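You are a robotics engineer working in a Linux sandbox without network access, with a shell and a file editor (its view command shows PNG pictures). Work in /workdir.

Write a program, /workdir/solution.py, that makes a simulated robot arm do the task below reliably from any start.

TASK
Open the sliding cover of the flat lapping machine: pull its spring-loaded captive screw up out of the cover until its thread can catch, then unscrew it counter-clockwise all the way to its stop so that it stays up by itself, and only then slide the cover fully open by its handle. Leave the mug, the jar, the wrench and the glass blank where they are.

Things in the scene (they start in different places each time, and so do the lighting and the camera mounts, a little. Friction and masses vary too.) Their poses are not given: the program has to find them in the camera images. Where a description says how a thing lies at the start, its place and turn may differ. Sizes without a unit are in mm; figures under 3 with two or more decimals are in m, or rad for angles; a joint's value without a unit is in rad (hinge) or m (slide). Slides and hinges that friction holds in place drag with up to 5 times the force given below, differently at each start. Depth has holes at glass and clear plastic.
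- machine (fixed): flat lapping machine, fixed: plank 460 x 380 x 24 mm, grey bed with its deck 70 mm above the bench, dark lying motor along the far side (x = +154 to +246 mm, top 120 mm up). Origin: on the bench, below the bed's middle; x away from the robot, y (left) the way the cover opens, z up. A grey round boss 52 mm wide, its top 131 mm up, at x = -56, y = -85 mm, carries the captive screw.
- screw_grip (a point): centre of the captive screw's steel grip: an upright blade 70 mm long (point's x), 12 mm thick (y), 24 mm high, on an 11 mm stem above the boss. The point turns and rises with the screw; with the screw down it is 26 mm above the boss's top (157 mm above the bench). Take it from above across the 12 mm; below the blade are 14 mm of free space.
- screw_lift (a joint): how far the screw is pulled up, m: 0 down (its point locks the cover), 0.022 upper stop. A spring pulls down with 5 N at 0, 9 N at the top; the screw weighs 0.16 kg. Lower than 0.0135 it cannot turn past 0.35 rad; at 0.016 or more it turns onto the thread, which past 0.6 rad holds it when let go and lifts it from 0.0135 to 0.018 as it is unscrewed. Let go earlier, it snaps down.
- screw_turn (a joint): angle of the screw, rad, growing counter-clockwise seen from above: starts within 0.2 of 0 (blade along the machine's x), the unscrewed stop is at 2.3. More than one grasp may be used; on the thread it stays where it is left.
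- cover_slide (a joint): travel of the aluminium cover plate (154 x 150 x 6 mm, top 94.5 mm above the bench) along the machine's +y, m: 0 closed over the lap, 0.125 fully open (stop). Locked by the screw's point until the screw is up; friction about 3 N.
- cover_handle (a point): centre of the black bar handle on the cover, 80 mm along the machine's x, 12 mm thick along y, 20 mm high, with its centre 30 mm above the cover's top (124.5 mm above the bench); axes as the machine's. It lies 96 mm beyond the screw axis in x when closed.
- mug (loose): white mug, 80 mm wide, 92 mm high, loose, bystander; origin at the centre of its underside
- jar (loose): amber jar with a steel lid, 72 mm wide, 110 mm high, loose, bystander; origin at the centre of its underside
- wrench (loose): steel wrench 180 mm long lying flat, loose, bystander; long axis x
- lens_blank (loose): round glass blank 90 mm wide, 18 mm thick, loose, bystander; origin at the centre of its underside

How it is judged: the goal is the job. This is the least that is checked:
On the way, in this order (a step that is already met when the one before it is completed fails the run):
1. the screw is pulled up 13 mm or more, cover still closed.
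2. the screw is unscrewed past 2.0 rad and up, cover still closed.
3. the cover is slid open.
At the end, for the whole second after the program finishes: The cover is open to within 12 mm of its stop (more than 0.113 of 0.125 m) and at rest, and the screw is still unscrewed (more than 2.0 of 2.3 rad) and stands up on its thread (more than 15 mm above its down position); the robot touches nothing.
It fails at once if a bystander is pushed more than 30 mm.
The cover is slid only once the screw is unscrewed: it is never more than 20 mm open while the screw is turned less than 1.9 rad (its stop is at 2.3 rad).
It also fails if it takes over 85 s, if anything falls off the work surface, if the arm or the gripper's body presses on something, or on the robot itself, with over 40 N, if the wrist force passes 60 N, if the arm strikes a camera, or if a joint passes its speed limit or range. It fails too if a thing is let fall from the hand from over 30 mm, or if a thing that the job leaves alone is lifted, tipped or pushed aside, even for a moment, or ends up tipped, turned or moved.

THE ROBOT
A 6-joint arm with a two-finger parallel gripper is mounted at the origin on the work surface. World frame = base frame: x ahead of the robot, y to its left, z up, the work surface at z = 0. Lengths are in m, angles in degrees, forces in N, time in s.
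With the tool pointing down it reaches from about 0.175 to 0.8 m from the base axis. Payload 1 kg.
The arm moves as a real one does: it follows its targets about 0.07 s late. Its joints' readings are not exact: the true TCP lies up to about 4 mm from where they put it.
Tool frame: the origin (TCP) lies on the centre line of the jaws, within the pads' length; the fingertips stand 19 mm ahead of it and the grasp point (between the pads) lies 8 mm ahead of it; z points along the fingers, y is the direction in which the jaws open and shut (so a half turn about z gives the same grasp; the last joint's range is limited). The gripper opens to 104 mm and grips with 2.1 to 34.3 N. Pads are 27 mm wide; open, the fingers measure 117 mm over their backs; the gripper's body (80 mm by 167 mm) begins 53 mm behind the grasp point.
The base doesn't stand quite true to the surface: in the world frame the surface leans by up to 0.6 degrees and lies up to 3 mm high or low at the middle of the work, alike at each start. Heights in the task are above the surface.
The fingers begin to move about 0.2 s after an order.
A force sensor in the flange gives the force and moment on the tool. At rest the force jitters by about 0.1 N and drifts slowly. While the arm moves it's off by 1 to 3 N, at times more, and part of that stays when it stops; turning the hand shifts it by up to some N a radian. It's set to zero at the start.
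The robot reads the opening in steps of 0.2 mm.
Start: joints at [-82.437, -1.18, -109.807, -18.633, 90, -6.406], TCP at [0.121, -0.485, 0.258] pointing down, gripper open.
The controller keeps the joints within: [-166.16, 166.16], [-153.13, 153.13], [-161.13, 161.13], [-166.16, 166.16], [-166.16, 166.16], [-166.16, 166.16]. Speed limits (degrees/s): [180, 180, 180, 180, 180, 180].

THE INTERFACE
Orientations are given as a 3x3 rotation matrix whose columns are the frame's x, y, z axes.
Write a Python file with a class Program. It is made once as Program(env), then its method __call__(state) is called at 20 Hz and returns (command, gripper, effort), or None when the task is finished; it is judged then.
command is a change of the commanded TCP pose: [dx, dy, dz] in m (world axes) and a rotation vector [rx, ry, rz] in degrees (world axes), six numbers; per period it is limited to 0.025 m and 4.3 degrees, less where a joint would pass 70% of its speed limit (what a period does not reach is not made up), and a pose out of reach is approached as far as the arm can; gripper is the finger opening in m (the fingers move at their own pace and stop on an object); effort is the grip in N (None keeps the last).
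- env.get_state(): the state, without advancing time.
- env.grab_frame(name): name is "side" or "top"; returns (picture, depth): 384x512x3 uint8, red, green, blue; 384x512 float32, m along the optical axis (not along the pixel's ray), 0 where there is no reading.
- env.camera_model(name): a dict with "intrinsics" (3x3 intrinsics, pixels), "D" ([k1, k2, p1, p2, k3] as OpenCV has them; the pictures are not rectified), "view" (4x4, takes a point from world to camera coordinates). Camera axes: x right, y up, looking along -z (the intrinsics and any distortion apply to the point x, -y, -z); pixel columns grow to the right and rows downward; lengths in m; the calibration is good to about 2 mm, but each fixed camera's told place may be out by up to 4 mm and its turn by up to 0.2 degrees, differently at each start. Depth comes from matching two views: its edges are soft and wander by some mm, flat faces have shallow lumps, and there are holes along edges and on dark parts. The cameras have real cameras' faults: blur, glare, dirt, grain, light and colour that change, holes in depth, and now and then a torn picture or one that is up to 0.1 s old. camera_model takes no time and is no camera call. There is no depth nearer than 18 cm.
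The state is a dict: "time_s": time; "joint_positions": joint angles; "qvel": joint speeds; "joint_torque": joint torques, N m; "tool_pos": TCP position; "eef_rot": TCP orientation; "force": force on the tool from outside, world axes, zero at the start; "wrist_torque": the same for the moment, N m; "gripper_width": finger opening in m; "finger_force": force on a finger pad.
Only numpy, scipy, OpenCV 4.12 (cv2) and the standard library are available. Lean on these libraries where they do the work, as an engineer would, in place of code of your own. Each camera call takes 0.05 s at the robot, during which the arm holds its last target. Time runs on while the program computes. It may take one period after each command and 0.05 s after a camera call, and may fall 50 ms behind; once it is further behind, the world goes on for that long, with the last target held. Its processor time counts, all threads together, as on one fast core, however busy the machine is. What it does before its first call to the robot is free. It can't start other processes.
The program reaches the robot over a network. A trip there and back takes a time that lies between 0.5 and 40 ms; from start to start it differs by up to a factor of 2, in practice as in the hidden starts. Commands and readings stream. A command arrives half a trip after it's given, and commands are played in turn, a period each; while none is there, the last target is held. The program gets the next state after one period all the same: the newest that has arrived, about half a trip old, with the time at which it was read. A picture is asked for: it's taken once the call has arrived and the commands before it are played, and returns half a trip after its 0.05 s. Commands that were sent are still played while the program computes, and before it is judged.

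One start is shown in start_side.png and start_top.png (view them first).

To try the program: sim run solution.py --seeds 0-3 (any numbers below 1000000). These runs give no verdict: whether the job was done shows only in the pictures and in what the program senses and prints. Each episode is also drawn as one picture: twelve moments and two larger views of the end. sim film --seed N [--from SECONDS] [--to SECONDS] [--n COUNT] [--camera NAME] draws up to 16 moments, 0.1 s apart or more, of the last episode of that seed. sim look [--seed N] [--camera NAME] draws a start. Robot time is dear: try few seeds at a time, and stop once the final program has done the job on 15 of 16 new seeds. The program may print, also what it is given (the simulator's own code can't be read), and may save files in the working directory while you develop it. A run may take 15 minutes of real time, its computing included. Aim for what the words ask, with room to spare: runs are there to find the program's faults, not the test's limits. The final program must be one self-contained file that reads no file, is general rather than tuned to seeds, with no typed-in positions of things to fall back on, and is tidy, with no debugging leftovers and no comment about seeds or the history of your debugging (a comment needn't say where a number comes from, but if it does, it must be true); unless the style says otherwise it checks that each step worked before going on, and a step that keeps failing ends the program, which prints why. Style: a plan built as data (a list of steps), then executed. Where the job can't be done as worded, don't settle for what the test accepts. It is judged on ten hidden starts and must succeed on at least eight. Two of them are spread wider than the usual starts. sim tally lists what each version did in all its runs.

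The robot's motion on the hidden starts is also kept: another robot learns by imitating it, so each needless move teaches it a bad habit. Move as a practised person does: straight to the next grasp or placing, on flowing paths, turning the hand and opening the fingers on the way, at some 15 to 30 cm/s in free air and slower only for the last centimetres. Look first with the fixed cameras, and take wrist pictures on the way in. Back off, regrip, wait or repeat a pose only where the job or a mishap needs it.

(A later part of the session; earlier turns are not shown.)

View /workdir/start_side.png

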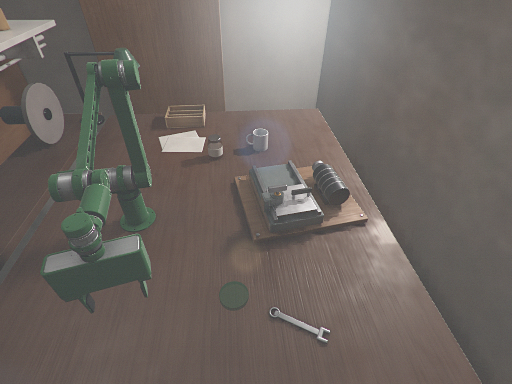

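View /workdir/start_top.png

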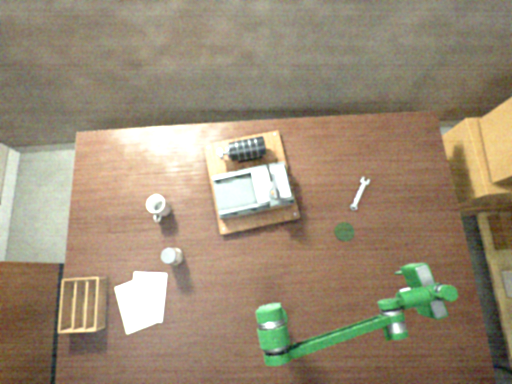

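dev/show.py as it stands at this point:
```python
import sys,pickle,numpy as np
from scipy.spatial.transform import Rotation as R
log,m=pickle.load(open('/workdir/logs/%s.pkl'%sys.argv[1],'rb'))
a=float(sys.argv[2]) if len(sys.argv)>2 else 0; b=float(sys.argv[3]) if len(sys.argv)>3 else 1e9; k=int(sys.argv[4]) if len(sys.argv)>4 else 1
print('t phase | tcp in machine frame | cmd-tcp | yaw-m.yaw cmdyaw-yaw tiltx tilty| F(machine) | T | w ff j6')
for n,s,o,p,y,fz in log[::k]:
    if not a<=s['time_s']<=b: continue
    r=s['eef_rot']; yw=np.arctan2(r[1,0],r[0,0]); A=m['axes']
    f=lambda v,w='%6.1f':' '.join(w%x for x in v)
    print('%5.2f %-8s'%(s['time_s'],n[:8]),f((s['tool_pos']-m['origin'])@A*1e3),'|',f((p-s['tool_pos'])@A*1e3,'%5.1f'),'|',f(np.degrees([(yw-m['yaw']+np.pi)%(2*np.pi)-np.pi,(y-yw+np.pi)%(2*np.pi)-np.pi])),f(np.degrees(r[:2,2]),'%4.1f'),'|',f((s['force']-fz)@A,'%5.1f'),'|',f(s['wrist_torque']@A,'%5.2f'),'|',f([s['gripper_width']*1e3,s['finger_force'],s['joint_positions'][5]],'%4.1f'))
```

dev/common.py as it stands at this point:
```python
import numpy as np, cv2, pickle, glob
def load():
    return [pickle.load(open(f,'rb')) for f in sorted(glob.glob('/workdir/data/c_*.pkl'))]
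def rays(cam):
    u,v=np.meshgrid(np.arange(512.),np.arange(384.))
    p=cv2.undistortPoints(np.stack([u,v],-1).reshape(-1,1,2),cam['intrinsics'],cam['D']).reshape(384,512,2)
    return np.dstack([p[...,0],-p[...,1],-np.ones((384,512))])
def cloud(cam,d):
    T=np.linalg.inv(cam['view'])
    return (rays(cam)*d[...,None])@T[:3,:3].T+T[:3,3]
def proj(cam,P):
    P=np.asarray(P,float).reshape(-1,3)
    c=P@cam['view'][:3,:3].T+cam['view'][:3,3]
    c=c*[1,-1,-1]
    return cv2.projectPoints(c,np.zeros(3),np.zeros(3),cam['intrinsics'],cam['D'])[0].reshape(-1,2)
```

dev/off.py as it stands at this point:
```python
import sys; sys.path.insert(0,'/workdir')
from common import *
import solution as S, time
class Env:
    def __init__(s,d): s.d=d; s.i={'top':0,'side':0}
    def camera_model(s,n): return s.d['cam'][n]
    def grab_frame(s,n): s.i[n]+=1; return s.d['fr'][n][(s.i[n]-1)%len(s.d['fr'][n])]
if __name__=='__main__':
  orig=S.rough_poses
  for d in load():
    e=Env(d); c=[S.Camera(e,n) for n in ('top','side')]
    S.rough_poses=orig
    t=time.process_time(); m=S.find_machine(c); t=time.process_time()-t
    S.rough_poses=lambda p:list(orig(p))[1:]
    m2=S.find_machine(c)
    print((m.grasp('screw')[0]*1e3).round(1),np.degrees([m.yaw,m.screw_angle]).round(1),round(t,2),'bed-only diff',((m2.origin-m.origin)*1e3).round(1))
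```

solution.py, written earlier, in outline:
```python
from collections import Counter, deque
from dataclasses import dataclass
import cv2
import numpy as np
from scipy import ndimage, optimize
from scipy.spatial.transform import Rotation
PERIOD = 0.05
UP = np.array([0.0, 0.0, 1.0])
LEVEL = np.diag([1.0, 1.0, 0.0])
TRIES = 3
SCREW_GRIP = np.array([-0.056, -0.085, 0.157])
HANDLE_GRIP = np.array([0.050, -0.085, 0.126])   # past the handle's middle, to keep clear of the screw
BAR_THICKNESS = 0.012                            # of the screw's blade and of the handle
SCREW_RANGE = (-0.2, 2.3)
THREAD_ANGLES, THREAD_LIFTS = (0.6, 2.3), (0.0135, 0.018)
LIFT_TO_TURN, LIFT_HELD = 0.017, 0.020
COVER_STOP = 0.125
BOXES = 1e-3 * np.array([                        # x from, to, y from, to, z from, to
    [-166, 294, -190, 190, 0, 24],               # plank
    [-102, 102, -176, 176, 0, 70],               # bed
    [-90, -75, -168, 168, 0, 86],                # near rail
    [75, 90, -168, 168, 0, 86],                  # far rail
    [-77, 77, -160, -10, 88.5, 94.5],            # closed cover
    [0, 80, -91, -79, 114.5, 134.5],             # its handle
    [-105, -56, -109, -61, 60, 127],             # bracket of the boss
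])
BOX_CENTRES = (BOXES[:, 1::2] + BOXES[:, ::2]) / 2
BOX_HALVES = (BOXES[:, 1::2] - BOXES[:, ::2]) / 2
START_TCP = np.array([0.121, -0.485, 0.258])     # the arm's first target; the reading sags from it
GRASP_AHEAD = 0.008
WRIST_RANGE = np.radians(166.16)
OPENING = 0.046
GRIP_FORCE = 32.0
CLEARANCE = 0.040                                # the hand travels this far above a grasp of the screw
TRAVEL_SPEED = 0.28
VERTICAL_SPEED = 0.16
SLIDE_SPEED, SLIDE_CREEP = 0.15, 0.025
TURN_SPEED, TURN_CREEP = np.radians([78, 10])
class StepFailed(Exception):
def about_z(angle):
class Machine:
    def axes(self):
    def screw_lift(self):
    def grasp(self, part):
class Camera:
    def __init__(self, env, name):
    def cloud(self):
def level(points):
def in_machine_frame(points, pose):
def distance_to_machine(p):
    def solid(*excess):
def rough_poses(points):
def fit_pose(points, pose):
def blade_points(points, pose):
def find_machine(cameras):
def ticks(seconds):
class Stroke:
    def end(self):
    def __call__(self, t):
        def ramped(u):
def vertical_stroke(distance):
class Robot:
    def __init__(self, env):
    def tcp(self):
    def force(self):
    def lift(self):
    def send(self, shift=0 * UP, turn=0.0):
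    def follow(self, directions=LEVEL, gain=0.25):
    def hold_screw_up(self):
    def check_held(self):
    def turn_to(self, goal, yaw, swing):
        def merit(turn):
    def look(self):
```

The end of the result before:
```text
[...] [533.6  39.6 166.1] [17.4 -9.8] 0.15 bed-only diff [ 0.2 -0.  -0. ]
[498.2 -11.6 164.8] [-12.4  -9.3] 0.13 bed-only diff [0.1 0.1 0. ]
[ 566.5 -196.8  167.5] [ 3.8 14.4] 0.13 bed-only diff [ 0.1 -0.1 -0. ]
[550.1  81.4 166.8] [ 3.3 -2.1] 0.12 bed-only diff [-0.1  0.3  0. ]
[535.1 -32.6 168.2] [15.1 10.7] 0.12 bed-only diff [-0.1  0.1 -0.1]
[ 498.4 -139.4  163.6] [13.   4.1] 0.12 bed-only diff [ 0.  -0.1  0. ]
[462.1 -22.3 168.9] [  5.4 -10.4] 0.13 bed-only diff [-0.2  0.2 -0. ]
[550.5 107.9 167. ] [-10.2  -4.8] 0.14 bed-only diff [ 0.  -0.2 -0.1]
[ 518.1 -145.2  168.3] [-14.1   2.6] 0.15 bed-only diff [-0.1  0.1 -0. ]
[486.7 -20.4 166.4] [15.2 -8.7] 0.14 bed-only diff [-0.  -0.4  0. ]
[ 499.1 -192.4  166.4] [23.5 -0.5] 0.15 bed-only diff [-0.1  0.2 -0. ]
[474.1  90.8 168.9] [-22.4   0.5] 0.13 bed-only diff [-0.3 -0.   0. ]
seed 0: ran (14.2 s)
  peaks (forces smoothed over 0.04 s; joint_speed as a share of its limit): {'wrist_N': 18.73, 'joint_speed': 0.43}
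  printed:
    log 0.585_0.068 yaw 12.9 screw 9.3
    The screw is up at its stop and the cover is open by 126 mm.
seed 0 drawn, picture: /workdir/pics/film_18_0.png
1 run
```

```bash
cd /workdir; python3 dev/show.py 0.585_0.068 2.5 5.2;python3 dev/show.py 0.585_0.068 5.2 6.2 4; python3 dev/show.py 0.585_0.068 6.2 8.6;  python3 dev/show.py 0.585_0.068 9.6 14 2
```

```text
t phase | tcp in machine frame | cmd-tcp | yaw-m.yaw cmdyaw-yaw tiltx tilty| F(machine) | T | w ff j6
 2.52 reach    -153.5 -149.1  212.0 |  29.0  18.0  -0.4 | -155.9   -4.1 -0.3  0.0 |   4.1  -9.6  -0.0 | -0.31 -0.19  0.05 | 46.0  0.0 122.9
 2.58 reach    -142.0 -141.4  210.9 |  29.1  18.0  -0.4 | -157.7   -4.1 -0.3  0.0 |   4.9  -9.9   0.5 | -0.32 -0.18  0.03 | 46.0  0.0 126.3
 2.62 reach    -130.4 -133.6  209.8 |  29.0  18.0  -0.4 | -159.5   -4.1 -0.3  0.0 |   5.9 -10.8  -0.1 | -0.35 -0.18  0.04 | 46.0  0.0 129.5
 2.67 reach    -118.9 -125.9  208.7 |  28.3  17.6  -0.4 | -161.3   -4.0 -0.3  0.0 |   6.3 -10.1  -0.5 | -0.34 -0.18  0.06 | 46.0  0.0 132.8
 2.73 reach    -107.4 -118.2  207.6 |  26.6  16.5  -0.2 | -163.1   -3.7 -0.3  0.0 |   6.8 -10.0  -1.8 | -0.35 -0.20  0.05 | 46.0  0.0 136.0
 2.77 reach     -96.4 -110.6  206.6 |  23.8  14.4   0.0 | -164.8   -3.3 -0.3 -0.0 |   7.0 -10.6  -1.9 | -0.35 -0.18  0.06 | 46.0  0.0 138.9
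 2.83 reach     -86.1 -102.9  205.6 |  20.1  11.2   0.4 | -166.2   -2.9 -0.3 -0.0 |   5.7 -10.5   0.2 | -0.39 -0.19  0.06 | 46.0  0.0 141.6
 2.88 reach     -76.8  -95.1  204.7 |  15.5   6.5   0.4 | -167.4   -2.5 -0.3  0.3 |   7.1  -9.9  -0.1 | -0.11 -0.30  0.07 | 46.0  0.0 143.9
 2.92 reach     -70.0  -90.9  204.0 |  11.7   4.4  -0.6 | -168.4   -2.0 -0.3  0.1 |   7.1 -12.2  -0.2 | -0.39 -0.20  0.07 | 46.0  0.0 145.6
 2.98 reach     -64.5  -87.0  203.2 |   7.8   1.5  -3.0 | -169.3   -1.3 -0.3  0.2 |   6.1 -11.8   0.3 | -0.37 -0.21  0.07 | 46.0  0.0 147.1
 3.02 reach     -60.7  -84.6  201.9 |   4.7  -0.5  -6.5 | -169.9   -0.8 -0.2  0.2 |   5.6 -12.3   1.5 | -0.35 -0.20  0.07 | 46.0  0.0 148.1
 3.08 reach     -58.4  -83.4  199.4 |   2.4  -1.6 -10.0 | -170.3   -0.5 -0.2  0.2 |   6.0 -11.0   1.0 | -0.38 -0.20  0.06 | 46.0  0.0 148.7
 3.12 reach     -56.6  -83.5  196.3 |   0.6  -1.5 -13.5 | -170.4   -0.3 -0.0  0.1 |   5.9 -11.6   0.5 | -0.40 -0.19  0.06 | 46.0  0.0 148.9
 3.17 reach     -55.8  -83.9  191.5 |  -0.2  -1.1 -15.1 | -170.5   -0.2  0.1  0.0 |   5.5 -11.9   0.3 | -0.39 -0.19  0.06 | 46.0  0.0 149.0
 3.23 reach     -56.0  -84.4  185.1 |  -0.0  -0.6 -13.9 | -170.6   -0.1  0.0 -0.1 |   5.5 -12.9   0.9 | -0.40 -0.18  0.06 | 46.0  0.0 149.1
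 3.27 reach     -56.2  -84.4  178.5 |   0.2  -0.6 -10.9 | -170.6   -0.1 -0.0 -0.1 |   5.9 -11.8   0.6 | -0.38 -0.18  0.07 | 46.0  0.0 149.1
 3.33 reach     -56.5  -84.7  172.7 |   0.5  -0.3  -7.1 | -170.6   -0.1 -0.1 -0.1 |   6.2 -13.0  -0.3 | -0.41 -0.17  0.07 | 46.0  0.0 149.1
 3.38 reach     -56.7  -84.9  168.4 |   0.7  -0.1  -3.4 | -170.7   -0.1 -0.1 -0.1 |   5.1 -12.2  -0.4 | -0.39 -0.18  0.07 | 46.0  0.0 149.1
 3.42 reach     -56.8  -85.3  165.9 |   0.8   0.3  -0.9 | -170.7   -0.0 -0.1 -0.1 |   5.4 -11.8   0.1 | -0.40 -0.17  0.07 | 46.0  0.0 149.1
 3.48 grip      -56.8  -85.7  164.8 |   0.8   0.7   0.2 | -170.7    0.0 -0.1 -0.1 |   0.0   0.0   0.0 | -0.38 -0.18  0.07 | 46.0  0.0 149.1
 3.52 grip      -56.7  -86.3  164.8 |   0.7   1.3   0.2 | -170.8    0.1 -0.0 -0.1 |   0.0   0.0   0.0 | -0.39 -0.17  0.07 | 46.0  0.0 149.0
 3.58 grip      -56.6  -86.3  164.8 |   0.6   1.3   0.2 | -170.8    0.1  0.0 -0.0 |   0.0   0.0   0.0 | -0.38 -0.18  0.06 | 46.0  0.0 149.0
 3.62 grip      -56.4  -85.8  164.9 |   0.4   0.8   0.1 | -170.7    0.0  0.0  0.1 |   0.0   0.0   0.0 | -0.39 -0.17  0.07 | 46.0  0.0 149.0
 3.67 grip      -56.4  -85.9  164.9 |   0.4   0.9   0.1 | -170.7   -0.0  0.0 -0.0 |   0.0   0.0   0.0 | -0.38 -0.16  0.06 | 46.0  0.0 149.0
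 3.73 grip      -56.4  -85.8  164.9 |   0.4   0.8   0.1 | -170.7   -0.0  0.0 -0.0 |  -0.3  -0.2   0.0 | -0.39 -0.18  0.06 | 39.8  0.0 149.0
 3.77 grip      -56.4  -85.9  164.9 |   0.4   0.9   0.1 | -170.7   -0.0  0.0 -0.1 |   0.0  -0.5   0.1 | -0.42 -0.18  0.06 | 28.3  0.0 149.0
 3.83 grip      -56.3  -84.7  164.7 |   0.3  -0.3   0.3 | -170.7   -0.0  0.0  0.3 |  -4.5   2.3   3.5 |  0.34  0.82  0.05 | 14.9  2.7 149.0
 3.88 pull_scr  -56.1  -83.2  164.6 |   0.0  -1.3   3.4 | -170.4   -0.3 -0.1 -0.0 |  -5.1   2.1   5.0 | -0.12  0.79  0.04 | 11.9 32.0 149.0
 3.92 pull_scr  -56.1  -83.4  164.6 |   0.1  -0.9   6.4 | -170.5   -0.2 -0.0  0.3 |  -4.4   2.1   3.4 |  0.08  0.49  0.07 | 11.9 32.0 149.0
 3.98 pull_scr  -56.3  -83.3  164.8 |   0.2  -0.7   9.2 | -170.5   -0.2 -0.1  0.3 |   8.1  -2.9  -7.6 | -0.95 -1.98  0.06 | 11.9 32.0 149.0
 4.03 pull_scr  -56.3  -83.3  166.6 |   0.1  -0.5  10.4 | -170.5   -0.2 -0.1  0.3 |   9.0  -1.6  -7.6 | -0.80 -2.18  0.06 | 11.9 32.0 149.0
 4.08 pull_scr  -56.3  -83.3  169.3 |   0.1  -0.4  10.5 | -170.5   -0.2 -0.1  0.3 |   9.7  -3.3  -7.7 | -0.97 -2.24  0.06 | 11.9 32.0 149.0
 4.12 pull_scr  -56.3  -83.3  172.1 |   0.1  -0.3   9.9 | -170.5   -0.2 -0.1  0.3 |   9.8  -3.8  -8.7 | -0.97 -2.34  0.07 | 11.9 32.0 149.0
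 4.17 pull_scr  -56.3  -83.3  174.8 |   0.0  -0.2   9.0 | -170.5   -0.2 -0.1  0.3 |  10.3  -3.3  -8.9 | -0.96 -2.45  0.06 | 11.9 32.0 149.0
 4.22 pull_scr  -56.2  -83.3  177.1 |   0.0  -0.2   8.0 | -170.5   -0.2 -0.1  0.3 |  11.0  -4.0  -9.1 | -1.04 -2.50  0.06 | 11.9 32.0 149.0
 4.28 pull_scr  -56.2  -83.3  178.9 |   0.0  -0.1   7.2 | -170.5   -0.2 -0.1  0.3 |  11.6  -3.3  -9.4 | -1.01 -2.61  0.06 | 11.9 32.0 149.0
 4.33 pull_scr  -56.2  -83.3  180.3 |  -0.0  -0.1   6.6 | -170.5   -0.2 -0.1  0.3 |  11.2  -3.3 -10.3 | -1.06 -2.66  0.07 | 11.9 32.0 149.0
 4.38 pull_scr  -56.2  -83.3  181.4 |  -0.0  -0.1   6.1 | -170.5   -0.2 -0.1  0.3 |  11.6  -3.1 -10.3 | -1.08 -2.73  0.06 | 11.9 32.0 149.0
 4.42 unscrew   -56.2  -83.3  182.2 |  -0.0  -0.1   5.7 | -170.5    0.2 -0.1  0.3 |  11.8  -3.4 -10.5 | -1.09 -2.78  0.07 | 11.9 32.0 149.0
 4.47 unscrew   -56.2  -83.3  182.8 |  -0.0  -0.0   5.4 | -170.5    1.1 -0.1  0.3 |  12.6  -3.2 -10.7 | -1.10 -2.81  0.06 | 11.9 32.0 149.0
 4.53 unscrew   -56.2  -83.3  183.2 |  -0.0  -0.0   5.2 | -170.3    2.2 -0.1  0.3 |  12.7  -3.1 -10.5 | -1.10 -2.83 -0.02 | 11.9 32.0 148.8
 4.58 unscrew   -56.2  -83.3  183.5 |  -0.0  -0.0   5.1 | -169.6    3.1 -0.1  0.3 |  12.7  -3.1 -11.0 | -1.07 -2.87 -0.02 | 11.9 32.0 148.0
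 4.62 unscrew   -56.2  -83.3  183.8 |  -0.0   0.0   5.0 | -168.4    4.1 -0.1  0.3 |  12.8  -3.7 -10.7 | -1.07 -2.87 -0.01 | 11.9 32.0 146.8
 4.67 unscrew   -56.2  -83.4  184.0 |  -0.0   0.0   4.9 | -166.8    5.1 -0.1  0.3 |  12.7  -3.4 -10.9 | -1.05 -2.89 -0.03 | 11.9 32.0 145.3
 4.72 unscrew   -56.2  -83.4  184.1 |  -0.0   0.0   4.8 | -164.8    6.1 -0.1  0.3 |  13.2  -2.6 -10.7 | -1.04 -2.90 -0.02 | 11.9 32.0 143.2
 4.78 unscrew   -56.2  -83.4  184.2 |  -0.0   0.0   4.8 | -162.4    7.1 -0.1  0.3 |  12.4  -2.8 -10.5 | -1.03 -2.91 -0.03 | 11.9 32.0 140.8
 4.83 unscrew   -56.2  -83.4  184.3 |  -0.0   0.1   4.8 | -159.5    8.1 -0.1  0.4 |  13.5  -1.7 -11.4 | -1.00 -2.93 -0.04 | 11.9 32.0 137.9
 4.88 unscrew   -56.2  -83.5  184.4 |  -0.0   0.1   4.7 | -156.2    8.7 -0.1  0.4 |  13.3  -1.8 -10.9 | -0.96 -2.94 -0.04 | 11.9 32.0 134.6
 4.92 unscrew   -56.2  -83.5  184.5 |  -0.0   0.1   4.7 | -152.5    8.9 -0.1  0.4 |  13.7  -0.5 -10.3 | -0.95 -2.94 -0.05 | 11.9 32.0 130.9
 4.97 unscrew   -56.2  -83.5  184.5 |  -0.0   0.1   4.7 | -148.7    9.0 -0.1  0.4 |  13.4  -0.9 -10.9 | -0.95 -2.93 -0.06 | 11.9 32.0 127.1
 5.03 unscrew   -56.2  -83.6  184.5 |  -0.0   0.1   4.6 | -144.8    9.0 -0.1  0.3 |  13.7   0.1 -11.0 | -0.95 -2.93 -0.06 | 11.9 32.0 123.2
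 5.08 unscrew   -56.1  -83.6  184.6 |  -0.0   0.1   4.6 | -140.9    9.0 -0.1  0.3 |  13.1   0.1 -11.8 | -0.93 -2.91 -0.07 | 11.9 32.0 119.3
 5.12 unscrew   -56.1  -83.6  184.6 |  -0.0   0.1   4.5 | -137.0    9.0 -0.1  0.3 |  11.6   1.5 -11.6 | -0.93 -2.91 -0.07 | 11.9 32.0 115.4
 5.17 unscrew   -56.1  -83.7  184.7 |  -0.1   0.1   4.5 | -133.1    9.0 -0.1  0.3 |  12.2   0.4 -11.4 | -0.89 -2.90 -0.09 | 11.9 32.0 111.5
t phase | tcp in machine frame | cmd-tcp | yaw-m.yaw cmdyaw-yaw tiltx tilty| F(machine) | T | w ff j6
 5.33 unscrew   -56.0  -83.7  184.8 |  -0.1   0.1   4.3 | -121.4    9.0 -0.1  0.3 |  12.1   3.5 -11.8 | -0.85 -2.85 -0.09 | 11.9 32.0 99.8
 5.53 unscrew   -55.9  -83.8  185.0 |  -0.1   0.1   3.8 | -105.8    9.0 -0.1  0.3 |  10.7   4.8  -9.9 | -0.81 -2.82 -0.10 | 11.9 32.0 84.2
 5.72 unscrew   -55.7  -83.8  185.1 |  -0.1   0.0   3.4 |  -90.2    9.0 -0.1  0.3 |   9.8   5.6  -9.9 | -0.75 -2.73 -0.10 | 11.9 32.0 68.6
 5.92 unscrew   -55.6  -83.8  185.2 |  -0.1   0.0   2.8 |  -74.6    8.9 -0.0  0.3 |   7.6   7.7  -9.5 | -0.65 -2.57 -0.08 | 11.9 32.0 53.0
 6.12 unscrew   -55.5  -83.8  185.3 |  -0.1  -0.0   2.2 |  -60.5    5.9  0.0  0.3 |   3.9   8.8 -10.5 | -0.56 -2.35 -0.07 | 11.9 32.0 38.9
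t phase | tcp in machine frame | cmd-tcp | yaw-m.yaw cmdyaw-yaw tiltx tilty| F(machine) | T | w ff j6
 6.22 unscrew   -55.4  -83.7  185.2 |  -0.1  -0.0   2.1 |  -55.4    4.1  0.0  0.3 |   1.7   7.9 -10.2 | -0.54 -2.19 -0.06 | 11.9 32.0 33.9
 6.28 unscrew   -55.4  -83.7  185.1 |  -0.1  -0.0   2.1 |  -53.5    3.2  0.0  0.3 |   1.5   8.9 -10.1 | -0.52 -2.14 -0.05 | 11.9 32.0 31.9
 6.33 unscrew   -55.4  -83.7  185.0 |  -0.1  -0.0   2.1 |  -52.0    2.2  0.0  0.3 |   1.0   8.4  -9.4 | -0.52 -2.09 -0.06 | 11.9 32.0 30.4
 6.38 unscrew   -55.4  -83.7  184.9 |  -0.1  -0.0   2.1 |  -50.8    1.5  0.0  0.3 |   1.8   8.6 -10.4 | -0.52 -2.04 -0.05 | 11.9 32.0 29.3
 6.42 unscrew   -55.3  -83.7  184.8 |  -0.1  -0.0   2.2 |  -50.1    1.3 -0.0  0.3 |   0.5   8.7 -10.5 | -0.51 -2.00 -0.05 | 11.9 32.0 28.5
 6.47 unscrew   -55.3  -83.7  184.8 |  -0.1  -0.0   2.2 |  -49.5    1.2 -0.0  0.3 |   0.6   9.1  -9.7 | -0.50 -1.98 -0.04 | 11.9 32.0 28.0
 6.53 unscrew   -55.3  -83.7  184.7 |  -0.0  -0.0   2.2 |  -49.0    1.2 -0.0  0.3 |   0.2   8.4 -10.2 | -0.51 -1.97 -0.04 | 11.9 32.0 27.4
 6.58 unscrew   -55.3  -83.7  184.7 |  -0.0  -0.0   2.3 |  -48.5    1.2 -0.0  0.3 |   0.1   8.6 -10.1 | -0.49 -1.94 -0.04 | 11.9 32.0 26.9
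 6.62 unscrew   -55.3  -83.7  184.6 |  -0.0  -0.0   2.3 |  -48.0    1.2 -0.0  0.3 |   0.0   8.8  -9.8 | -0.50 -1.95 -0.06 | 11.9 32.0 26.4
 6.67 unscrew   -55.3  -83.7  184.6 |  -0.0  -0.0   2.3 |  -47.5    1.2 -0.0  0.3 |   0.3   8.8  -9.7 | -0.50 -1.94 -0.08 | 11.9 32.0 26.0
 6.72 unscrew   -55.3  -83.7  184.6 |  -0.0   0.0   2.3 |  -47.1    1.3 -0.0  0.3 |   0.7   8.8  -9.8 | -0.46 -1.95 -0.24 | 11.9 32.0 25.6
 6.78 seat_scr  -55.3  -83.7  184.6 |  -0.0   0.0   1.3 |  -46.7    0.9 -0.0  0.4 |   0.1   9.0 -10.1 | -0.42 -1.96 -0.38 | 11.9 32.0 25.1
 6.83 seat_scr  -55.3  -83.8  184.5 |  -0.0   0.0   0.4 |  -46.4    0.6 -0.0  0.4 |  -0.2   9.4  -9.7 | -0.35 -1.84 -0.49 | 11.9 32.0 24.8
 6.88 seat_scr  -55.2  -83.8  184.0 |  -0.1   0.0  -0.1 |  -46.2    0.4 -0.0  0.4 |  -1.5   9.8  -9.3 | -0.27 -1.65 -0.53 | 11.9 32.0 24.7
 6.92 seat_scr  -55.2  -83.8  183.1 |  -0.0   0.0  -0.2 |  -46.2    0.4 -0.0  0.4 |  -1.9  10.4  -9.1 | -0.27 -1.64 -0.54 | 11.9 32.0 24.6
 6.97 seat_scr  -55.1  -83.8  182.7 |  -0.1   0.0  -0.8 |  -46.2    0.4  0.0  0.4 |  -5.7  11.3  -4.1 |  0.05 -0.80 -0.55 | 11.9 32.0 24.6
 7.03 let_go    -55.0  -83.8  182.5 |  -0.1   0.0  -0.6 |  -46.2    0.4  0.0  0.3 |  -9.0  11.9  -0.9 |  0.27 -0.10 -0.54 | 11.9 32.0 24.6
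 7.08 let_go    -55.0  -83.8  182.4 |  -0.1   0.0  -0.4 |  -46.1    0.3  0.1  0.3 | -11.4  12.7   1.6 |  0.44  0.37 -0.57 | 11.9 32.0 24.6
 7.12 let_go    -55.0  -83.8  182.3 |  -0.1   0.0  -0.4 |  -46.1    0.3  0.1  0.3 | -11.9  12.8   1.8 |  0.53  0.42 -0.58 | 11.9 32.1 24.5
 7.17 let_go    -55.0  -83.8  182.3 |  -0.0  -0.0  -0.4 |  -46.0    0.2  0.1  0.3 | -11.9  13.3   1.6 |  0.55  0.40 -0.61 | 11.9 32.1 24.5
 7.22 let_go    -54.9  -83.8  182.3 |  -0.0  -0.0  -0.4 |  -46.0    0.2  0.1  0.2 | -11.7  13.1   1.7 |  0.57  0.40 -0.62 | 11.9 32.1 24.4
 7.28 let_go    -55.5  -84.9  182.0 |   0.5   1.2  -0.1 |  -45.4   -0.4  0.0 -0.4 | -13.3  10.5  -0.4 | -0.14  0.30  0.04 | 18.1  0.0 24.0
 7.33 let_go    -55.4  -84.0  181.7 |   0.4   0.2   0.3 |  -45.3   -0.5  0.0 -0.2 | -12.6  11.8   0.1 |  0.01  0.25  0.04 | 29.7  0.0 23.9
 7.38 reach     -55.5  -84.1  181.6 |   0.5   0.3   0.5 |  -45.3   -0.5 -0.0 -0.3 | -12.5  11.8   0.0 |  0.02  0.25  0.03 | 40.0  0.0 23.9
 7.42 reach     -55.3  -83.6  181.6 |   0.3  -0.2   1.5 |  -45.3   -0.5  0.0 -0.1 | -13.1  12.2  -0.2 |  0.03  0.24  0.03 | 44.0  0.0 23.9
 7.47 reach     -55.5  -83.9  181.6 |   0.5   0.1   4.1 |  -45.3   -0.5 -0.0 -0.3 | -12.8  11.9  -0.0 |  0.01  0.23  0.03 | 45.4  0.0 23.9
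 7.53 reach     -56.0  -83.8  181.2 |   1.0  -0.0   8.8 |  -45.4   -0.4 -0.2 -0.2 | -12.4  12.1  -0.0 |  0.00  0.22  0.03 | 45.8  0.0 24.0
 7.58 reach     -56.9  -83.3  181.5 |   1.9  -0.5  14.2 |  -45.4   -0.4 -0.4 -0.1 | -12.7  12.2  -1.3 |  0.03  0.25  0.03 | 46.0  0.0 24.0
 7.62 reach     -57.0  -83.5  184.9 |   2.0  -0.3  17.5 |  -45.5   -0.3 -0.5 -0.1 | -13.4  12.2  -1.8 |  0.01  0.25  0.03 | 46.0  0.0 24.1
 7.67 reach     -56.7  -84.1  190.8 |   1.8   0.3  18.4 |  -45.6   -0.2 -0.4 -0.1 | -14.0  12.3  -0.8 |  0.01  0.26  0.04 | 46.0  0.0 24.1
 7.72 reach     -56.4  -84.7  197.7 |   2.0   0.9  17.2 |  -45.6    0.0 -0.3 -0.1 | -13.7  12.4  -1.0 |  0.01  0.26  0.04 | 46.0  0.0 24.1
 7.78 reach     -55.9  -84.4  204.7 |   2.8   0.6  14.5 |  -45.6    0.6 -0.2 -0.1 | -13.2  12.4  -0.1 |  0.03  0.26  0.04 | 46.0  0.0 24.1
 7.83 reach     -55.2  -84.3  211.1 |   4.5   0.5  10.7 |  -45.4    1.5 -0.1 -0.0 | -12.8  12.6  -0.3 |  0.02  0.27  0.03 | 46.0  0.0 23.9
 7.88 reach     -54.0  -84.7  216.2 |   7.1   1.0   6.7 |  -44.9    2.7 -0.1 -0.2 | -13.1  12.5   0.6 | -0.02  0.28  0.04 | 46.0  0.0 23.5
 7.92 reach     -51.9  -84.7  219.9 |  10.2   1.0   3.1 |  -44.0    4.0 -0.0 -0.1 | -14.0  13.3   0.9 |  0.02  0.32  0.03 | 46.0  0.0 22.6
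 7.97 reach     -48.5  -85.3  222.5 |  13.2   1.6   0.5 |  -42.5    5.3  0.1 -0.2 | -14.9  11.5   0.1 | -0.01  0.30  0.04 | 46.0  0.0 21.2
 8.03 reach     -43.9  -85.2  223.3 |  16.2   1.5  -0.3 |  -40.4    6.6  0.1 -0.2 | -14.6  11.7  -0.9 |  0.02  0.31  0.04 | 46.0  0.0 19.3
 8.07 reach     -38.0  -85.1  223.3 |  18.7   1.5  -0.3 |  -37.8    7.6  0.1 -0.2 | -14.6  12.6  -0.3 | -0.01  0.32  0.05 | 46.0  0.0 16.9
 8.12 reach     -30.9  -85.1  223.2 |  20.5   1.5  -0.2 |  -34.7    8.4  0.0 -0.2 | -16.3  11.5   0.7 | -0.00  0.33  0.06 | 46.0  0.0 14.0
 8.18 reach     -22.9  -85.1  223.2 |  21.4   1.5  -0.2 |  -31.1    8.7  0.0 -0.1 | -16.6  12.0   0.3 | -0.02  0.35  0.07 | 46.0  0.0 10.8
 8.22 reach     -14.2  -85.0  223.2 |  21.6   1.6  -0.6 |  -27.4    8.9  0.0 -0.1 | -16.6  11.1   1.1 | -0.03  0.36  0.07 | 46.0  0.0  7.3
 8.28 reach      -5.4  -85.0  223.2 |  21.5   1.6  -2.2 |  -23.5    8.9  0.0 -0.1 | -16.1   9.9   0.0 | -0.05  0.38  0.07 | 46.0  0.0  3.8
 8.32 reach       3.6  -85.0  223.0 |  20.8   1.6  -5.4 |  -19.7    8.6  0.1 -0.1 | -17.5   7.2   1.2 | -0.08  0.39  0.07 | 46.0  0.0  0.2
 8.38 reach      12.6  -85.0  221.9 |  19.2   1.7  -9.9 |  -15.8    7.9  0.1 -0.1 | -18.4   7.6   0.5 | -0.08  0.41  0.09 | 46.0  0.0 -3.4
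 8.43 reach      21.0  -84.8  219.3 |  16.9   1.5 -14.4 |  -12.0    6.8  0.2 -0.1 | -18.1   7.8   1.6 | -0.10  0.40  0.11 | 46.0  0.0 -7.0
 8.47 reach      28.7  -84.3  214.4 |  14.0   1.0 -17.5 |   -8.7    5.6  0.2  0.0 | -19.3   8.0   1.5 | -0.08  0.40  0.10 | 46.0  0.0 -10.0
 8.53 reach      35.1  -84.1  207.8 |  11.0   0.8 -18.9 |   -5.9    4.3  0.1  0.0 | -18.2   8.9  -0.2 | -0.13  0.42  0.09 | 46.0  0.0 -12.6
 8.57 reach      40.3  -83.6  200.0 |   8.0   0.3 -19.0 |   -3.6    2.9  0.1  0.0 | -18.2   6.5  -0.9 | -0.15  0.43  0.12 | 46.0  0.0 -14.7
t phase | tcp in machine frame | cmd-tcp | yaw-m.yaw cmdyaw-yaw tiltx tilty| F(machine) | T | w ff j6
 9.62 slide_co   49.5  -82.7  133.9 |   0.1  11.9   0.0 |    0.1   -0.1  0.1 -0.3 |   0.8  -5.0   0.9 | -0.50  0.22  0.44 | 11.9 32.1 -18.0
 9.72 slide_co   49.5  -81.2  133.9 |   0.1  24.2   0.0 |   -0.1    0.1  0.3 -1.1 |   7.9 -14.5  -5.2 | -2.03 -1.20  0.62 | 11.9 32.3 -17.4
 9.82 slide_co   49.4  -71.0  133.9 |   0.1  29.0   0.0 |   -0.3    0.3  0.4 -1.2 |   8.2 -14.5  -4.3 | -2.08 -1.10  0.71 | 11.9 32.4 -16.4
 9.93 slide_co   49.4  -56.7  133.9 |   0.1  29.7   0.0 |   -0.3    0.3  0.4 -1.2 |   6.9 -13.7  -4.2 | -2.06 -0.99  0.71 | 11.9 32.4 -15.1
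10.03 slide_co   49.3  -42.1  133.9 |   0.1  30.1   0.0 |   -0.3    0.3  0.3 -1.3 |   5.7 -12.6  -4.4 | -2.05 -0.78  0.72 | 11.9 32.5 -13.8
10.12 slide_co   49.3  -27.5  133.8 |   0.1  30.5   0.0 |   -0.4    0.4  0.3 -1.3 |   4.8 -13.6  -2.9 | -2.03 -0.57  0.71 | 11.9 32.5 -12.5
10.22 slide_co   49.2  -12.9  133.8 |   0.1  30.8   0.0 |   -0.4    0.4  0.3 -1.4 |   1.9 -13.0  -0.8 | -2.07 -0.34  0.69 | 12.1 32.5 -11.2
10.32 slide_co   49.2    1.8  133.8 |   0.1  29.4   0.0 |   -0.4    0.4  0.3 -1.4 |   1.8 -14.3  -0.1 | -2.04 -0.06  0.69 | 12.1 32.5 -9.9
10.43 slide_co   49.2   15.5  133.7 |   0.1  24.7   0.0 |   -0.4    0.4  0.3 -1.4 |   0.2 -13.4   1.2 | -1.94  0.23  0.66 | 12.1 32.5 -8.7
10.53 slide_co   49.1   25.6  133.7 |   0.1  20.3   0.0 |   -0.4    0.4  0.3 -1.4 |  -1.3 -13.3   2.0 | -1.88  0.40  0.66 | 11.9 32.5 -7.8
10.62 slide_co   49.1   32.1  133.7 |   0.1  17.3   0.0 |   -0.3    0.3  0.3 -1.4 |  -1.3 -13.3   2.1 | -1.84  0.48  0.64 | 11.9 32.5 -7.2
10.72 slide_co   49.1   36.1  133.7 |   0.0  15.8   0.0 |   -0.3    0.3  0.3 -1.4 |  -1.8 -13.0   2.3 | -1.80  0.52  0.65 | 11.9 32.4 -6.9
10.82 slide_co   49.1   38.7  133.7 |   0.0  15.7   0.0 |   -0.3    0.3  0.3 -1.4 |  -2.3 -13.3   2.2 | -1.81  0.56  0.65 | 11.9 32.5 -6.6
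10.93 slide_co   49.1   41.1  133.7 |   0.0  15.7   0.0 |   -0.3    0.3  0.3 -1.4 |  -2.2 -13.1   1.9 | -1.82  0.60  0.65 | 11.9 32.5 -6.4
11.03 slide_co   49.0   42.6  133.7 |   0.0  16.7   0.0 |   -0.4    0.4  0.3 -1.6 |  -0.3 -15.0   0.5 | -2.20  0.28  0.62 | 12.1 32.4 -6.2
11.12 slide_co   49.0   42.7  133.7 |   0.0  19.2   0.0 |   -0.5    0.5  0.4 -1.8 |   1.8 -17.6  -2.1 | -2.62 -0.15  0.66 | 12.1 32.5 -5.9
11.22 let_go     49.0   42.8  133.7 |   0.0   5.8  -0.0 |   -0.6    0.6  0.4 -2.0 |   2.7 -17.7  -2.5 | -2.74 -0.29  0.67 | 12.1 32.6 -5.8
11.32 let_go     49.1   42.3  133.6 |  -0.0   1.9   0.1 |   -0.2    0.2  0.2 -0.7 |  -4.7  -4.3   4.6 | -0.69  1.15  0.60 | 11.9 32.0 -6.6
11.43 let_go     48.7   43.7  132.9 |   0.3   0.5   0.8 |   -0.3    0.3 -0.0  0.1 |  -0.1  -0.5  -1.9 | -0.11  0.45  0.11 | 18.1  0.0 -6.6
11.53 rise       48.6   44.2  132.8 |   0.5   0.0   1.1 |   -0.0    0.0 -0.0 -0.1 |  -0.2  -0.5  -1.0 | -0.16  0.44  0.12 | 40.0  0.0 -6.8
11.62 rise       48.5   45.3  132.6 |   0.6  -1.0   5.4 |    0.1   -0.1 -0.1  0.1 |  -0.3  -0.5  -0.1 | -0.17  0.44  0.11 | 45.4  0.0 -6.9
11.72 rise       47.0   45.7  133.6 |   2.0  -1.4  16.2 |    0.1   -0.1 -0.4  0.0 |  -0.0  -0.9  -0.8 | -0.17  0.44  0.11 | 46.0  0.0 -6.9
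11.82 rise       47.2   45.4  144.4 |   1.8  -1.2  21.3 |    0.1   -0.1 -0.4  0.0 |  -1.4  -0.5  -0.8 | -0.16  0.45  0.12 | 46.0  0.0 -7.0
11.93 rise       48.0   44.9  161.0 |   1.0  -0.7  20.1 |    0.1   -0.1 -0.2  0.0 |   0.4  -1.4  -0.5 | -0.15  0.43  0.11 | 46.0  0.0 -7.0
12.03 rise       48.4   44.5  177.0 |   0.7  -0.3  14.1 |    0.1   -0.1 -0.1  0.0 |  -0.2  -1.0  -1.3 | -0.17  0.44  0.11 | 46.0  0.0 -7.0
12.12 rise       48.7   44.4  188.6 |   0.4  -0.1   5.0 |    0.1   -0.1  0.0 -0.0 |   0.4  -0.8  -0.6 | -0.16  0.44  0.11 | 46.0  0.0 -7.0
12.22 end        48.6   44.5  192.6 |   0.4  -0.2   1.1 |    0.1   -0.1  0.0 -0.0 |  -0.3   0.2  -0.6 | -0.16  0.45  0.10 | 46.0  0.0 -7.0
12.32 end        48.3   44.5  192.5 |   0.7  -0.3   1.2 |    0.1   -0.1 -0.1 -0.0 |  -0.2   0.2  -1.0 | -0.15  0.45  0.11 | 46.0  0.0 -7.0
12.43 end        48.4   44.5  192.5 |   0.7  -0.2   1.2 |    0.1   -0.1 -0.1 -0.0 |  -0.1   0.2  -1.2 | -0.16  0.44  0.11 | 46.0  0.0 -7.0
12.53 end        48.5   44.5  192.6 |   0.6  -0.2   1.1 |    0.1   -0.1 -0.1  0.0 |  -0.1   0.1  -1.0 | -0.16  0.44  0.09 | 46.0  0.0 -7.0
```

```bash
cd /workdir; cat > dev/summ.py <<'E'
import sys,os; sys.path.insert(0,'/workdir')
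from common import *
import solution as S
from off import Env
np.set_printoptions(suppress=True,linewidth=200)
tiles=[]
for f in sorted(glob.glob('/workdir/logs/*.pkl'),key=os.path.getmtime):
    log,m=pickle.load(open(f,'rb')); A=m['axes']
    N=np.array([l[0] for l in log]); st=[l[1] for l in log]
    P=(np.array([s['tool_pos'] for s in st])-m['origin'])@A*1e3
    Y=np.degrees(np.array([np.arctan2(s['eef_rot'][1,0],s['eef_rot'][0,0]) for s in st])-m['yaw'])
    J=np.array([s['joint_positions'] for s in st]); F=np.array([l[1]['force']-l[5] for l in log])
    ix=lambda n:np.where(N==n)[0]
    try:
        p,u,se,sl=ix('pull_screw'),ix('unscrew'),ix('seat_screw'),ix('slide_cover')
        lg=ix('let_go'); e=lg[0]+3
        txt='grip off %s lift %.1f..%.1f seat %.1f stop %.1f hgrip %s trav %.1f drag %.0f Fzfree %.1f j6 %.0f..%.0f T %.1f'%((P[p[0]]-[-56,-85,165]).round(1),(P[u[5:],2]-P[p[0],2]).min(),(P[u,2]-P[p[0],2]).max(),P[e,2]-P[p[0],2],Y[se[0]]%180,(P[sl[0]]-[50,-85,134]).round(1),P[sl[-1],1]-P[sl[0],1],np.median(F[sl]@A[:,1]),max(st[i]['force'][2] for i in ix('reach')),J[:,5].min(),J[:,5].max(),st[ix('end')[0]]['time_s'])
    except Exception as ex: txt='incomplete %r'%ex
    e=Env(m); res=[]
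    for n in ('side','top'):
        pl,Q=S.level(S.Camera(e,n).cloud())
        M=S.in_machine_frame(Q,[*m['origin'][:2],m['yaw']])*1e3
        B=M[(np.hypot(M[:,0]+56,M[:,1]+85)<45)&(M[:,2]>160)]
        H=M[(abs(M[:,0]-40)<35)&(abs(M[:,1])<120)&(M[:,2]>116)&(M[:,2]<140)]
        if len(B)>10:
            ax=np.linalg.svd(B[:,:2]-B[:,:2].mean(0),full_matrices=False)[2][0]
            res.append('%s top %.0f ang %.0f'%(n,np.percentile(B[:,2],90),np.degrees(np.arctan2(ax[1],ax[0]))%180))
        if n=='side' and len(H)>10: res.append('handle %.0f'%(np.median(H[:,1])+85))
    print(os.path.basename(f)[:-4],txt,'|',*res)
    c=proj(m['cam']['side'],m['origin']+[0,0,0.12])[0].astype(int)
    tiles.append(cv2.resize(m['fr']['side'][1][0][c[1]-60:c[1]+60,c[0]-60:c[0]+60,::-1],None,fx=4,fy=4,interpolation=cv2.INTER_CUBIC))
tiles=tiles[-16:]
while len(tiles)%4: tiles.append(tiles[0]*0)
cv2.imwrite('/workdir/pics/ends.png',np.vstack([np.hstack(tiles[i:i+4]) for i in range(0,len(tiles),4)]))
E
sim run dev/logged.py --seeds 1-5 | grep -v drawn; cd dev; python3 summ.py
cat > cam.py <<'E'
from common import *
import os
for f in sorted(glob.glob('/workdir/logs/*.pkl'),key=os.path.getmtime):
    log,m=pickle.load(open(f,'rb')); s=log[-1][1]
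    d=np.median([x[1] for x in m['fr']['side']],0); P=cloud(m['cam']['side'],d)[d>0]
    T=(P-s['tool_pos'])@s['eef_rot']*1e3
    k=(T[:,0]<-30)&(T[:,0]>-110)&(abs(T[:,1])<25)&(T[:,2]<-10)&(T[:,2]>-110)
    if k.sum()>5: print(k.sum(),'x',np.percentile(T[k,0],[0,5,50]).round(),'z',np.percentile(T[k,2],[50,95,100]).round())
E
python3 cam.py
```

```text
seed 1: ran (15.49 s, 0.06 s of it while the program computed)
  peaks (forces smoothed over 0.04 s; joint_speed as a share of its limit): {'wrist_N': 25.26, 'joint_speed': 0.45}
  printed:
    log 0.612_0.064 yaw -2.1 screw -3.3
    The screw is up at its stop and the cover is open by 125 mm.
seed 2: ran (15.34 s)
  peaks (forces smoothed over 0.04 s; joint_speed as a share of its limit): {'wrist_N': 30.92, 'joint_speed': 0.43}
  printed:
    log 0.591_0.050 yaw -30.5 screw 3.3
    The screw is up at its stop and the cover is open by 125 mm.
seed 3: ran (15.52 s)
  peaks (forces smoothed over 0.04 s; joint_speed as a share of its limit): {'wrist_N': 32.61, 'joint_speed': 0.44}
  printed:
    log 0.571_0.060 yaw -12.4 screw -7.9
    The screw is up at its stop and the cover is open by 125 mm.
seed 4: ran (15.57 s, 0.05 s of it while the program computed)
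  peaks (forces smoothed over 0.04 s; joint_speed as a share of its limit): {'wrist_N': 34.83, 'joint_speed': 0.43}
  printed:
    log 0.633_0.131 yaw -14.9 screw 6.4
    The screw is up at its stop and the cover is open by 125 mm.
seed 5: ran (15.72 s)
  peaks (forces smoothed over 0.04 s; joint_speed as a share of its limit): {'wrist_N': 19.55, 'joint_speed': 0.45}
  printed:
    log 0.561_0.138 yaw 17.4 screw -9.5
    The screw is up at its stop and the cover is open by 126 mm.
5 run
0.585_0.068 grip off [-0.1  1.8 -0.4] lift 19.4..20.7 seat 17.7 stop 133.3 hgrip [-0.4  2.3 -0.1] trav 125.5 drag -13 Fzfree 1.6 j6 -18..149 T 12.2 | side top 183 ang 133 handle 120 top top 182 ang 131
0.591_0.050 grip off [ 0.9 -3.1 -0.4] lift 19.4..20.5 seat 17.6 stop 133.1 hgrip [ 0.2 -3.2 -0.1] trav 125.1 drag -4 Fzfree 2.4 j6 -110..31 T 13.4 | side top 181 ang 126 handle 119 top top 197 ang 142
0.571_0.060 grip off [ 0.   0.2 -0.2] lift 19.4..20.2 seat 17.3 stop 133.2 hgrip [-0.1  0.7 -0. ] trav 125.2 drag -9 Fzfree 2.5 j6 -130..16 T 13.6 | side top 182 ang 130 handle 121 top top 187 ang 137
0.612_0.064 grip off [-0.4 -3.  -0.2] lift 19.3..20.9 seat 17.6 stop 132.8 hgrip [-0.3 -3.5 -0. ] trav 125.3 drag -13 Fzfree 2.4 j6 -140..7 T 13.5 | side top 183 ang 126 handle 120 top top 187 ang 143
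0.633_0.131 grip off [ 0.2 -0.7 -0.1] lift 19.3..21.4 seat 17.5 stop 133.0 hgrip [-0.1  0.1  0.1] trav 125.1 drag -8 Fzfree 2.3 j6 -119..23 T 13.6 | side top 183 ang 127 handle 123 top top 184 ang 132
0.561_0.138 grip off [-0.2  0.3 -0.2] lift 19.4..21.2 seat 17.6 stop 133.2 hgrip [-0.1  0.1 -0. ] trav 125.5 drag -13 Fzfree 2.4 j6 -154..-4 T 13.8 | side top 181 ang 134 handle 121 top top 183 ang 128
44 x [-52. -51. -40.] z [-77. -61. -52.]
28 x [-52. -50. -38.] z [-66. -53. -47.]
34 x [-53. -51. -38.] z [-67. -57. -35.]
27 x [-54. -53. -42.] z [-69. -62. -60.]
44 x [-61. -55. -42.] z [-76. -64. -45.]
```

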